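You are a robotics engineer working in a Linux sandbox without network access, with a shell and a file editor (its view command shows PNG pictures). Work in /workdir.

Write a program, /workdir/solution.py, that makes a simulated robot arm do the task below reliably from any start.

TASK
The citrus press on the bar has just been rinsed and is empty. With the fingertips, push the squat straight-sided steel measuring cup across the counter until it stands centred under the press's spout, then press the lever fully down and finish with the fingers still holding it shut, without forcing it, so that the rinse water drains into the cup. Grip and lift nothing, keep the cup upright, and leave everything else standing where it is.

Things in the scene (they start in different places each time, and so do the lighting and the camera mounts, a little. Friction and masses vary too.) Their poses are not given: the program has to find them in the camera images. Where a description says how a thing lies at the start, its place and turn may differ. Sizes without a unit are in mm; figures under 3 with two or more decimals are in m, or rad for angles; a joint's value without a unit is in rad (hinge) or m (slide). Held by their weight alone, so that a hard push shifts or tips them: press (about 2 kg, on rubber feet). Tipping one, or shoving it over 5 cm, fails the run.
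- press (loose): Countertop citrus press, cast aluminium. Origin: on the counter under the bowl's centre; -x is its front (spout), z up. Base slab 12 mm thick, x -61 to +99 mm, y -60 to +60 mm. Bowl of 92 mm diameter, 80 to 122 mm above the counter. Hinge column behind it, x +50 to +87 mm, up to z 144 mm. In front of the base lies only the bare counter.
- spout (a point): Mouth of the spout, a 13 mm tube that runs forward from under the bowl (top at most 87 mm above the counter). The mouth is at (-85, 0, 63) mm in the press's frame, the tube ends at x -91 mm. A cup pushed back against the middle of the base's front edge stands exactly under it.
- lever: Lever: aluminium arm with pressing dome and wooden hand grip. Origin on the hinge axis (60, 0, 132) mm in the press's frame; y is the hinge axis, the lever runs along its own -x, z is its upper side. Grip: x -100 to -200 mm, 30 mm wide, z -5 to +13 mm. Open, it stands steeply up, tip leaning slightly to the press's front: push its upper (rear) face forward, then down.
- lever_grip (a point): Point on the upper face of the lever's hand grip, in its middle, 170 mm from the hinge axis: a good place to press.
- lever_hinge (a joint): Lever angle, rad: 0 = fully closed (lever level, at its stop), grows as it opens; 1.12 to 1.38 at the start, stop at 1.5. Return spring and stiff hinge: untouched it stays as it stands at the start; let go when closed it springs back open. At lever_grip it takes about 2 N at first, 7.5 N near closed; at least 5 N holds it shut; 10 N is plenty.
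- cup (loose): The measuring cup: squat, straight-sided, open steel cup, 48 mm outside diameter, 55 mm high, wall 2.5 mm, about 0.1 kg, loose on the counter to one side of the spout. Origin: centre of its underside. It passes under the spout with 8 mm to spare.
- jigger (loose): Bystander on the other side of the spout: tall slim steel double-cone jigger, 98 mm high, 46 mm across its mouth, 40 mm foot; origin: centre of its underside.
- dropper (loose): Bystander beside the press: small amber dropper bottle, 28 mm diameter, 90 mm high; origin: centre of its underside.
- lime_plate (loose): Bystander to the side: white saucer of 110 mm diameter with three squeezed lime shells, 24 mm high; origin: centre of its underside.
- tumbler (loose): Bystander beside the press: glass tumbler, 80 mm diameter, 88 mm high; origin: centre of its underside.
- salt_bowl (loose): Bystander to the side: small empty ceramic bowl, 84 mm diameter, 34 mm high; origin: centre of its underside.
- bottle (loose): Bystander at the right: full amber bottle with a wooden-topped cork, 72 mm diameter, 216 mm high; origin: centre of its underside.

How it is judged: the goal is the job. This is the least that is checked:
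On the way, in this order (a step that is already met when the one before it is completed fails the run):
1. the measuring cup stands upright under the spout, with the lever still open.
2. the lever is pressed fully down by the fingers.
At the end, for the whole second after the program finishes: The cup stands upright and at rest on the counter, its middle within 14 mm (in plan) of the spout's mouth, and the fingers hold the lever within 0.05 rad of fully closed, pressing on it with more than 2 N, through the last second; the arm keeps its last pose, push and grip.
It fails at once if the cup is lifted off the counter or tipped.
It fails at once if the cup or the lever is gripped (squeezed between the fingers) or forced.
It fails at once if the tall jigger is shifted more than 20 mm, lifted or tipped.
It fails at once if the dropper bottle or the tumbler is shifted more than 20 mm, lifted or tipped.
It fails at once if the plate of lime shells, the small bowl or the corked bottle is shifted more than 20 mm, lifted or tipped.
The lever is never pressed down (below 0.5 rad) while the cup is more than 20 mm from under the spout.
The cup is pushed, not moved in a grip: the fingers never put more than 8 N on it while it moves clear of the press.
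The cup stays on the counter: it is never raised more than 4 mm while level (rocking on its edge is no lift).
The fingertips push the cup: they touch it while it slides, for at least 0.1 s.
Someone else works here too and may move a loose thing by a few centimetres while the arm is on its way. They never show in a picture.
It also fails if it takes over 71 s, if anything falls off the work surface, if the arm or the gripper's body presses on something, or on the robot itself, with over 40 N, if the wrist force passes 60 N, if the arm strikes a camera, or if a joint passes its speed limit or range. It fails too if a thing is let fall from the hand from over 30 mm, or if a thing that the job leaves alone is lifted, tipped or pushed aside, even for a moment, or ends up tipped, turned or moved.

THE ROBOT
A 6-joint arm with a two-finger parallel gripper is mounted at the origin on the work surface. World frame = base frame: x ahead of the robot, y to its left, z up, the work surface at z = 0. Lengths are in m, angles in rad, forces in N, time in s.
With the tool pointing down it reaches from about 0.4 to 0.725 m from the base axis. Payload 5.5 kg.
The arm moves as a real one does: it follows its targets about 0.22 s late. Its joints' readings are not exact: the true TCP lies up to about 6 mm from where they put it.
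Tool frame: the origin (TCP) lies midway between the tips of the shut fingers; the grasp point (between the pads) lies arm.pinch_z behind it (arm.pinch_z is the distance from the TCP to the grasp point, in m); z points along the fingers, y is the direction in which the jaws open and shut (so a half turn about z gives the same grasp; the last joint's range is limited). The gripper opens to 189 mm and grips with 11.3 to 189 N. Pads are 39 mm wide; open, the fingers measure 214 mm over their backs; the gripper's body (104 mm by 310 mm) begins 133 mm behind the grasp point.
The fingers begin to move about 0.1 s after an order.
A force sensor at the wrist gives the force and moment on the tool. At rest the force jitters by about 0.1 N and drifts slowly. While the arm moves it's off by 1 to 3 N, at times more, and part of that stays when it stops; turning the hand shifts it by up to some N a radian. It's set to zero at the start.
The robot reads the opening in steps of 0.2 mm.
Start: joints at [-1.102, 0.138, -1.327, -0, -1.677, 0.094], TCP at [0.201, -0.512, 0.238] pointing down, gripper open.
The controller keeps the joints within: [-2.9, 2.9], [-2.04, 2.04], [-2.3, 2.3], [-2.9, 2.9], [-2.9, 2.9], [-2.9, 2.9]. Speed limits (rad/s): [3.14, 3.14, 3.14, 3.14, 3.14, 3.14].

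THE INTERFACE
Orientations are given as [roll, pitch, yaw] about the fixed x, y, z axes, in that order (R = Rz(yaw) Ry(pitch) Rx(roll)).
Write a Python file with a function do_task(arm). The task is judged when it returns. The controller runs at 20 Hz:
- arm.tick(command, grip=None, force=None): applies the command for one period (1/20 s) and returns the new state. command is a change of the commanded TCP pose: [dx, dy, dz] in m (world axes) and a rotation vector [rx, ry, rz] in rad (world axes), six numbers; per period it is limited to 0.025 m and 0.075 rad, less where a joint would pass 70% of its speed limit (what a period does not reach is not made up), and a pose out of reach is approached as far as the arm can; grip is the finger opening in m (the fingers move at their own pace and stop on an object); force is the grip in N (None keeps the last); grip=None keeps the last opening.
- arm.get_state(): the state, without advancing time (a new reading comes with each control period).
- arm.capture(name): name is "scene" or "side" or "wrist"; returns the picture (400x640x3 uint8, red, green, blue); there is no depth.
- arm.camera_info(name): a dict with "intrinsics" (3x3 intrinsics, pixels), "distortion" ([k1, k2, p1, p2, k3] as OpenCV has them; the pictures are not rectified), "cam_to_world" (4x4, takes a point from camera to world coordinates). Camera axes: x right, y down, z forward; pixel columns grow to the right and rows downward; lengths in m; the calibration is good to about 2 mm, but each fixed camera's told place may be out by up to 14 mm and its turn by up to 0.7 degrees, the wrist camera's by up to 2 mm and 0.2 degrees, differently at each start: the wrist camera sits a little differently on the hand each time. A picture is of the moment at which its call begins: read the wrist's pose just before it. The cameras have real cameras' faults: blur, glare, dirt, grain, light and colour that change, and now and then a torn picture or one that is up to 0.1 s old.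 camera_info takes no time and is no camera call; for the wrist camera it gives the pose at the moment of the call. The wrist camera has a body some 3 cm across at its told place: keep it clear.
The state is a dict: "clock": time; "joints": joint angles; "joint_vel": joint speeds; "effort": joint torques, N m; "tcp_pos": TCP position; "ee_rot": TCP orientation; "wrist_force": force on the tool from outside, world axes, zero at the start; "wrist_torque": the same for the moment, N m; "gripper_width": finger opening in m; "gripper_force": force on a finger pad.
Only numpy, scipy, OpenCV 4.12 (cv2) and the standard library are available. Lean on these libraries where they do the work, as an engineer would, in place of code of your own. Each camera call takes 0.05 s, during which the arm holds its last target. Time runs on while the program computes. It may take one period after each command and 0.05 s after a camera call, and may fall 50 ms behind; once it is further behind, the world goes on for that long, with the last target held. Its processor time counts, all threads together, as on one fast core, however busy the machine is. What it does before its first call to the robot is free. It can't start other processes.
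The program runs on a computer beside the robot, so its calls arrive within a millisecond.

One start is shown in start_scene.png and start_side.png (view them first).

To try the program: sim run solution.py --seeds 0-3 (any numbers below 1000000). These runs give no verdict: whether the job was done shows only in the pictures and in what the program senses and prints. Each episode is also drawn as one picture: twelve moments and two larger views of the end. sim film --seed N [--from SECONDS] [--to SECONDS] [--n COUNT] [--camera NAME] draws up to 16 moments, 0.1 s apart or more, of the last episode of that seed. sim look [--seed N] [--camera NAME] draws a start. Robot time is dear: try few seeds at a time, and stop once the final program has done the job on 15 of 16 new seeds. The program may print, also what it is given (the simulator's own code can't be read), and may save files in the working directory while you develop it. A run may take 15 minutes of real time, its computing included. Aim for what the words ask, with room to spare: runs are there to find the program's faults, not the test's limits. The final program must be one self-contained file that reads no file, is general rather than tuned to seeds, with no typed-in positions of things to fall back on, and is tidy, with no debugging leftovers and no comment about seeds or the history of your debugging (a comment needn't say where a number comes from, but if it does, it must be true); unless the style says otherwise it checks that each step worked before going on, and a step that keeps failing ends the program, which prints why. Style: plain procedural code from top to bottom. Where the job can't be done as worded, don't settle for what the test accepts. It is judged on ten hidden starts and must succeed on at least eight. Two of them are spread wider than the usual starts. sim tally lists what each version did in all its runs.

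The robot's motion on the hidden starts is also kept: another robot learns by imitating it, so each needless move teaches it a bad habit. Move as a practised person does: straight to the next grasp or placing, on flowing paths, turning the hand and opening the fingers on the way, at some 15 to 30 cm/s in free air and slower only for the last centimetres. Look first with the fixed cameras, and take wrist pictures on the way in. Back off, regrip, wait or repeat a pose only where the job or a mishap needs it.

View /workdir/start_scene.png

View /workdir/start_side.png

```bash
cd /workdir; ls -la; sim --help; sim run --help; sim look --help; sim film --help; nproc; python3 -c "import cv2,scipy,numpy;print(cv2.__version__,scipy.__version__,numpy.__version__)"
```

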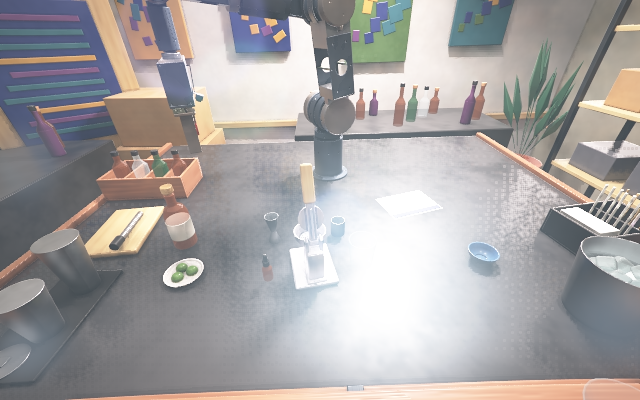

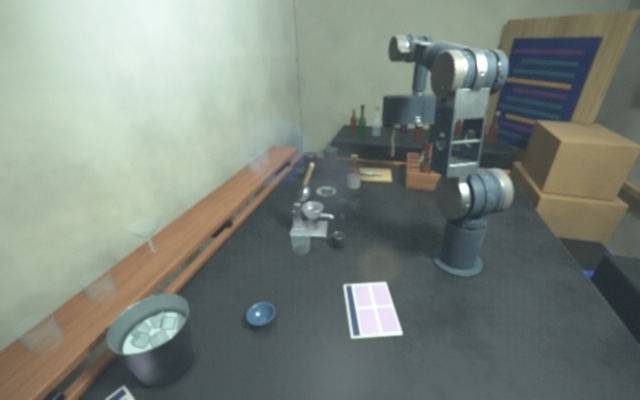

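```text
total 596
drwxr-xr-x  3 agent agent   4096 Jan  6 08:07 .
drwxr-xr-x 23 root  root    4096 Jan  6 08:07 ..
drwxr-xr-x  2 agent agent   4096 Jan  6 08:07 pics
-rw-r--r--  1 agent agent 292284 Jan  1  1970 start_scene.png
-rw-r--r--  1 agent agent 302852 Jan  1  1970 start_side.png
usage: sim [-h] {run,look,film,tally} ...

positional arguments:
  {run,look,film,tally}

options:
  -h, --help            show this help message and exit
usage: sim run [-h] [--seeds SEEDS] [--film] program

positional arguments:
  program

options:
  -h, --help     show this help message and exit
  --seeds SEEDS
  --film
usage: sim look [-h] [--seed SEED] [--camera CAMERA]

options:
  -h, --help       show this help message and exit
  --seed SEED
  --camera CAMERA
usage: sim film [-h] [--seed SEED] [--from START] [--to STOP] [--n N]
                [--camera CAMERA]

options:
  -h, --help       show this help message and exit
  --seed SEED
  --from START
  --to STOP
  --n N
  --camera CAMERA
4
4.12.0 1.16.1 2.3.5
```

```bash
cd /workdir; mkdir -p d; cat > probe.py <<'E'
import numpy as np, cv2, pickle, os, time
def do_task(arm):
    out={}
    s=arm.get_state(); print(s, arm.pinch_z)
    for n in ("scene","side","wrist"):
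        out[n]=(arm.camera_info(n),arm.capture(n))
        print(n,out[n][0])
    out['s']=s
    k=len(os.listdir('d'))
    pickle.dump(out,open('d/p%d_%d.pkl'%(k,time.time()*1000%100000),'wb'))
    print([a for a in dir(arm) if a[0]!='_'])
E
sim run probe.py --seeds 0-1; ls d pics; sim look --seed 0 --camera wrist
```

```text
seed 0: ran (1.45 s)
  peaks (forces smoothed over 0.04 s; joint_speed as a share of its limit): {'wrist_N': 0.07, 'joint_speed': 0.0}
  printed:
    {'clock': 0.0, 'joints': array([-1.10240483e+00,  1.37985242e-01, -1.32780064e+00,  1.12901769e-04,
           -1.67670220e+00,  9.35873977e-02]), 'joint_vel': array([ 1.20918857e-03, -6.14443359e-04, -2.30853822e-03, -1.07757463e-03,
           -2.02278962e-03, -7.58107788e-05]), 'effort': array([ 5.00138504e-02, -5.32836828e+01,  4.42843817e+01, -2.66990017e+00,
            3.32659201e-02,  2.47632558e-02]), 'tcp_pos': array([ 0.20133006, -0.51162166,  0.23803321]), 'ee_rot': array([-3.14156454e+00,  9.01998448e-04, -1.19598033e+00]), 'wrist_force': array([0., 0., 0.]), 'wrist_torque': array([-3.62965444e-05, -5.10703976e-04,  3.08930146e-04]), 'gripper_force': 0.0, 'gripper_width': 0.188591} 0.0115
    scene {'intrinsics': array([[274. ,   0. , 319.5],
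           [  0. , 274. , 199.5],
           [  0. ,   0. ,   1. ]]), 'distortion': array([-0.0076,  0.0103,  0.    ,  0.    ,  0.    ]), 'cam_to_world': array([[ 0.02934694,  0.52884384, -0.84821162,  1.2080286 ],
           [ 0.99950609, -0.00598387,  0.03085069, -0.06099141],
           [ 0.01123961, -0.84869805, -0.52875825,  0.62528798],
           [ 0.        ,  0.        ,  0.        ,  1.        ]])}
    side {'intrinsics': array([[289.35555556,   0.        , 334.23333333],
           [  0.        , 289.35555556, 202.58888889],
           [  0.        ,   0.        ,   1.        ]]), 'distortion': array([0., 0., 0., 0., 0.]), 'cam_to_world': array([[-0.97009999, -0.13372444,  0.2025433 ,  0.28868203],
           [-0.24171836,  0.45713119, -0.85592249,  0.93558369],
           [ 0.0218689 , -0.87928883, -0.47578662,  0.72030386],
           [ 0.        ,  0.        ,  0.        ,  1.        ]])}
    wrist {'intrinsics': array([[391.36,   0.  , 322.73],
           [  0.  , 390.91, 199.64],
           [  0.  ,   0.  ,   1.  ]]), 'distortion': array([-5.458e-02,  6.029e-02,  8.000e-05,  9.400e-04, -1.958e-02]), 'cam_to_world': array([[-9.30560894e-01, -3.56014669e-01, -8.54984089e-02,
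             2.23106730e-01],
           [-3.66136491e-01,  9.05279881e-01,  2.15435391e-01,
            -5.93194712e-01],
           [ 7.01830092e-04,  2.31779837e-01, -9.72768017e-01,
             4.82392059e-01],
           [ 0.00000000e+00,  0.00000000e+00,  0.00000000e+00,
             1.00000000e+00]])}
    ['IKError', 'camera_info', 'capture', 'get_state', 'pinch_z', 'tick']
seed 1: ran (1.45 s)
  peaks (forces smoothed over 0.04 s; joint_speed as a share of its limit): {'wrist_N': 0.07, 'joint_speed': 0.0}
  printed:
    {'clock': 0.0, 'joints': array([-1.10239897e+00,  1.37990611e-01, -1.32780881e+00,  1.07070050e-04,
           -1.67670055e+00,  9.36028943e-02]), 'joint_vel': array([-0.00035774,  0.00049013, -0.00197434, -0.00022883,  0.00233748,
            0.00190129]), 'effort': array([  0.06341798, -53.36473752,  44.3149746 ,  -2.66072063,
             0.10157037,   0.0575997 ]), 'tcp_pos': array([ 0.20132923, -0.51161904,  0.23802659]), 'ee_rot': array([-3.14157144e+00,  9.13289597e-04, -1.19599058e+00]), 'wrist_force': array([0., 0., 0.]), 'wrist_torque': array([0.00591935, 0.00394601, 0.00223048]), 'gripper_force': 0.0, 'gripper_width': 0.188591} 0.0115
    scene {'intrinsics': array([[274. ,   0. , 319.5],
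           [  0. , 274. , 199.5],
           [  0. ,   0. ,   1. ]]), 'distortion': array([-0.0076,  0.0103,  0.    ,  0.    ,  0.    ]), 'cam_to_world': array([[ 0.06747612,  0.50163318, -0.86244485,  1.21428294],
           [ 0.99764934, -0.02357072,  0.06434458, -0.08006839],
           [ 0.01194893, -0.86475926, -0.50204447,  0.57925172],
           [ 0.        ,  0.        ,  0.        ,  1.        ]])}
    side {'intrinsics': array([[289.35555556,   0.        , 334.23333333],
           [  0.        , 289.35555556, 202.58888889],
           [  0.        ,   0.        ,   1.        ]]), 'distortion': array([0., 0., 0., 0., 0.]), 'cam_to_world': array([[-0.97642383, -0.08903172,  0.19664654,  0.28847191],
           [-0.2152309 ,  0.47116768, -0.85538101,  0.94908099],
           [-0.01649745, -0.87753881, -0.47922173,  0.73568361],
           [ 0.        ,  0.        ,  0.        ,  1.        ]])}
    wrist {'intrinsics': array([[391.36,   0.  , 322.73],
           [  0.  , 390.91, 199.64],
           [  0.  ,   0.  ,   1.  ]]), 'distortion': array([-5.458e-02,  6.029e-02,  8.000e-05,  9.400e-04, -1.958e-02]), 'cam_to_world': array([[-9.30560894e-01, -3.56014669e-01, -8.54984089e-02,
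             2.23106610e-01],
           [-3.66136491e-01,  9.05279881e-01,  2.15435391e-01,
            -5.93194735e-01],
           [ 7.01830092e-04,  2.31779837e-01, -9.72768017e-01,
             4.82392664e-01],
           [ 0.00000000e+00,  0.00000000e+00,  0.00000000e+00,
             1.00000000e+00]])}
    ['IKError', 'camera_info', 'capture', 'get_state', 'pinch_z', 'tick']
2 run
d:
p0_52190.pkl
p1_52194.pkl

pics:
picture: /workdir/pics/look_1.png
```

```bash
cd /workdir; for s in 1 2 3 4 5 6 7 8; do sim look --seed $s --camera scene; sim look --seed $s --camera side; done; ls pics; python3 -c "
import cv2;print(cv2.imread('pics/look_1.png').shape, cv2.imread('pics/look_2.png').shape)"
```

View /workdir/pics/look_1.png

```text
picture: /workdir/pics/look_2.png
picture: /workdir/pics/look_3.png
picture: /workdir/pics/look_4.png
picture: /workdir/pics/look_5.png
picture: /workdir/pics/look_6.png
picture: /workdir/pics/look_7.png
picture: /workdir/pics/look_8.png
picture: /workdir/pics/look_9.png
picture: /workdir/pics/look_10.png
picture: /workdir/pics/look_11.png
picture: /workdir/pics/look_12.png
picture: /workdir/pics/look_13.png
picture: /workdir/pics/look_14.png
picture: /workdir/pics/look_15.png
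picture: /workdir/pics/look_16.png
picture: /workdir/pics/look_17.png
look_1.png
look_10.png
look_11.png
look_12.png
look_13.png
look_14.png
look_15.png
look_16.png
look_17.png
look_2.png
look_3.png
look_4.png
look_5.png
look_6.png
look_7.png
look_8.png
look_9.png
(400, 640, 3) (400, 640, 3)
```

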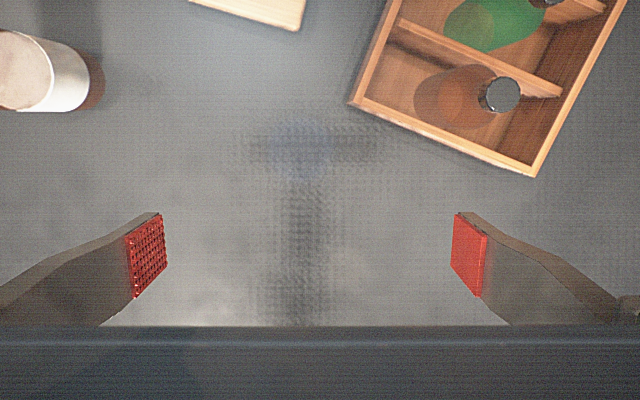

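```bash
cd /workdir; python3 -c "
import cv2,numpy as np
for nm,o,(x0,y0) in (('A',0,(170,130)),('B',1,(170,120))):
    t=[cv2.resize(cv2.imread('pics/look_%d.png'%(2+2*i+o))[y0:y0+200,x0:x0+300],None,fx=2,fy=2,interpolation=cv2.INTER_CUBIC) for i in range(8)]
    t.append(t[0]*0)
    cv2.imwrite('m%s.png'%nm,np.vstack([np.hstack(t[i:i+3]) for i in (0,3,6)]))
"
```

View /workdir/mA.png

View /workdir/mB.png

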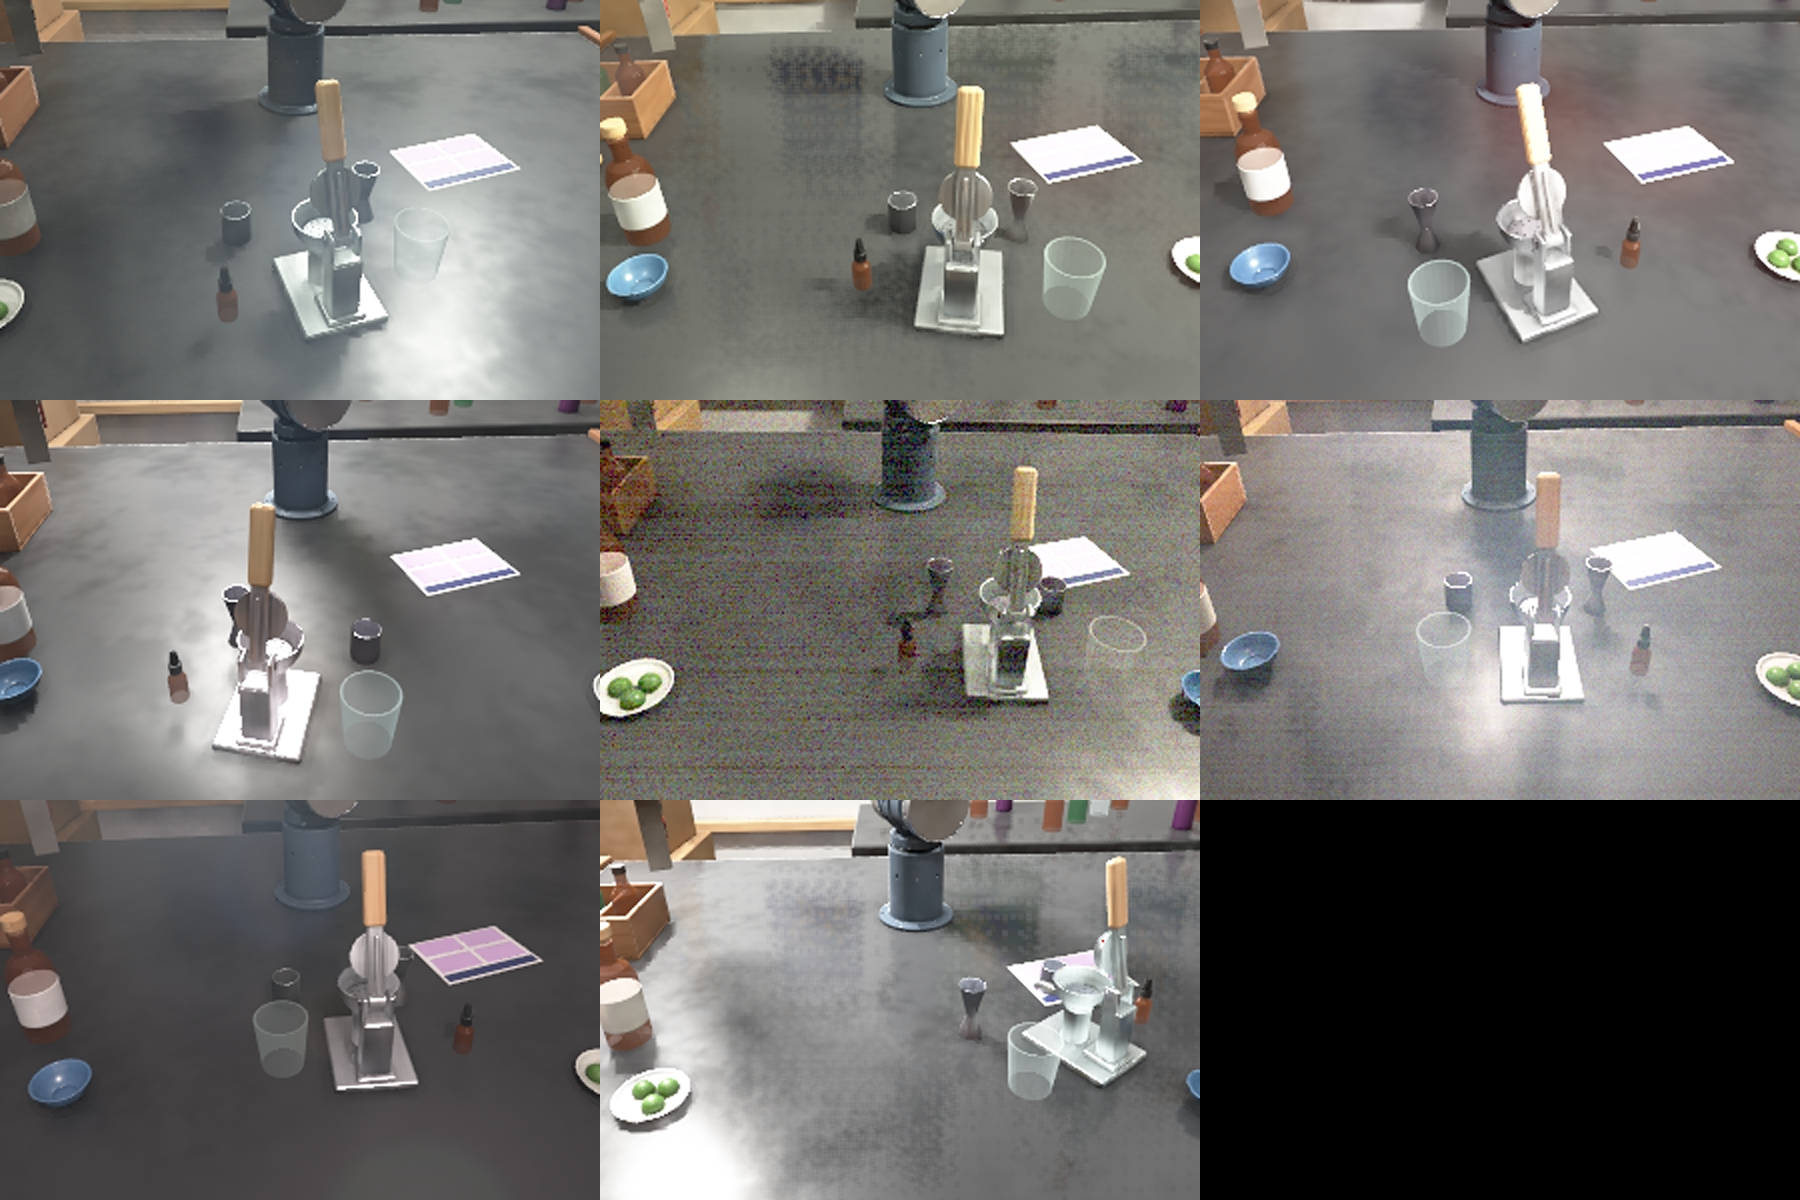

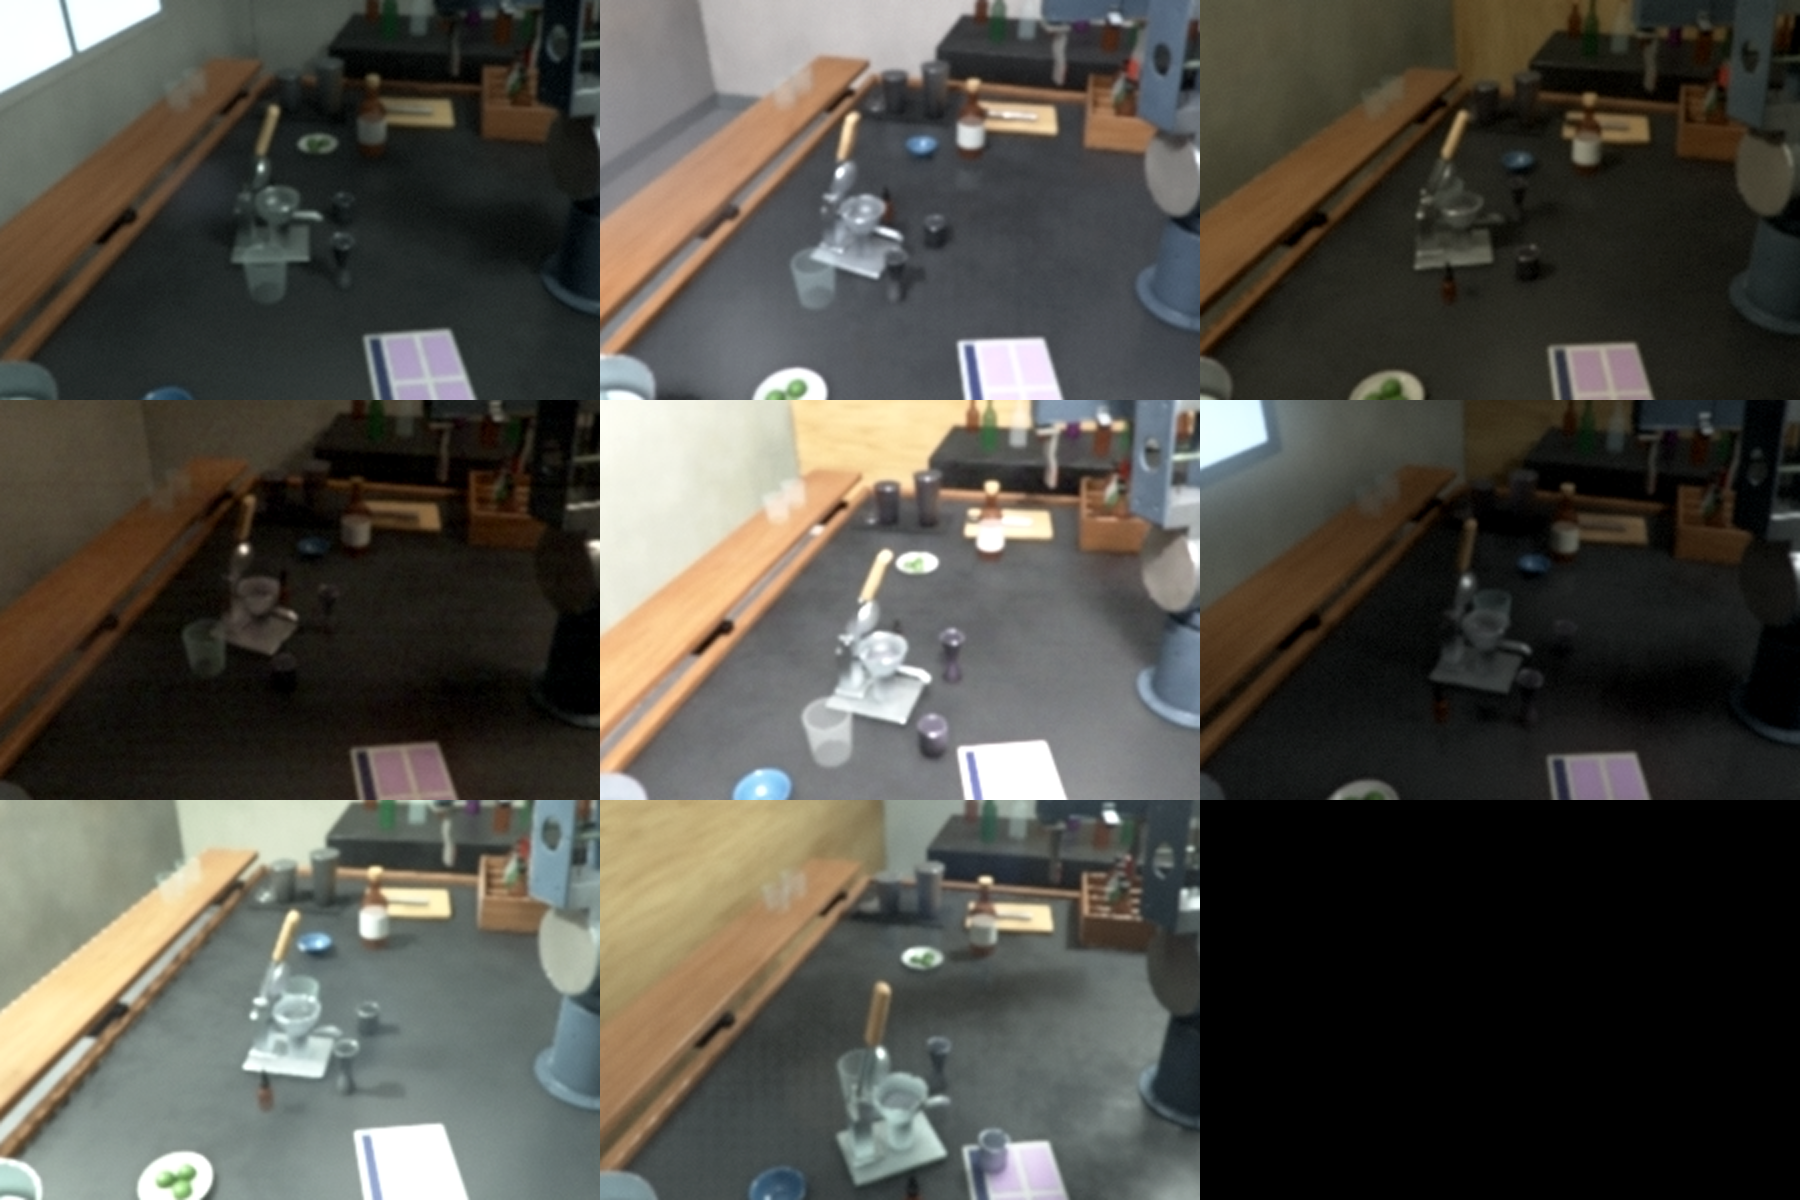

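```bash
cd /workdir; cat > u.py <<'E'
import numpy as np, cv2, pickle, glob
def back(info,uv,z):
    p=cv2.undistortPoints(np.array(uv,float).reshape(-1,1,2),info['intrinsics'],info['distortion']).reshape(-1,2)
    T=info['cam_to_world']; d=np.c_[p,np.ones(len(p))]@T[:3,:3].T
    return T[:3,3]+d*((z-T[2,3])/d[:,2])[:,None]
E
python3 -c "
from u import *
o=pickle.load(open(sorted(glob.glob('d/*'))[1],'rb'))
i=o['scene'][0]
f=lambda u,v,z:print(back(i,[170+u/2,130+v/2],z).round(3))
f(272,260,.012);f(306,334,.012);f(386,319,.012);f(325,216,.122);f(235,208,.055);f(366,168,.098);f(420,222,.088);f(227,318,0);f(15,240,0)
"
```

```text
[[ 0.597 -0.072  0.012]]
[[ 0.736 -0.032  0.012]]
[[0.718 0.075 0.012]]
[[ 0.635 -0.001  0.122]]
[[ 0.523 -0.127  0.055]]
[[0.485 0.083 0.098]]
[[0.613 0.139 0.088]]
[[ 0.693 -0.135  0.   ]]
[[ 0.516 -0.477  0.   ]]
```

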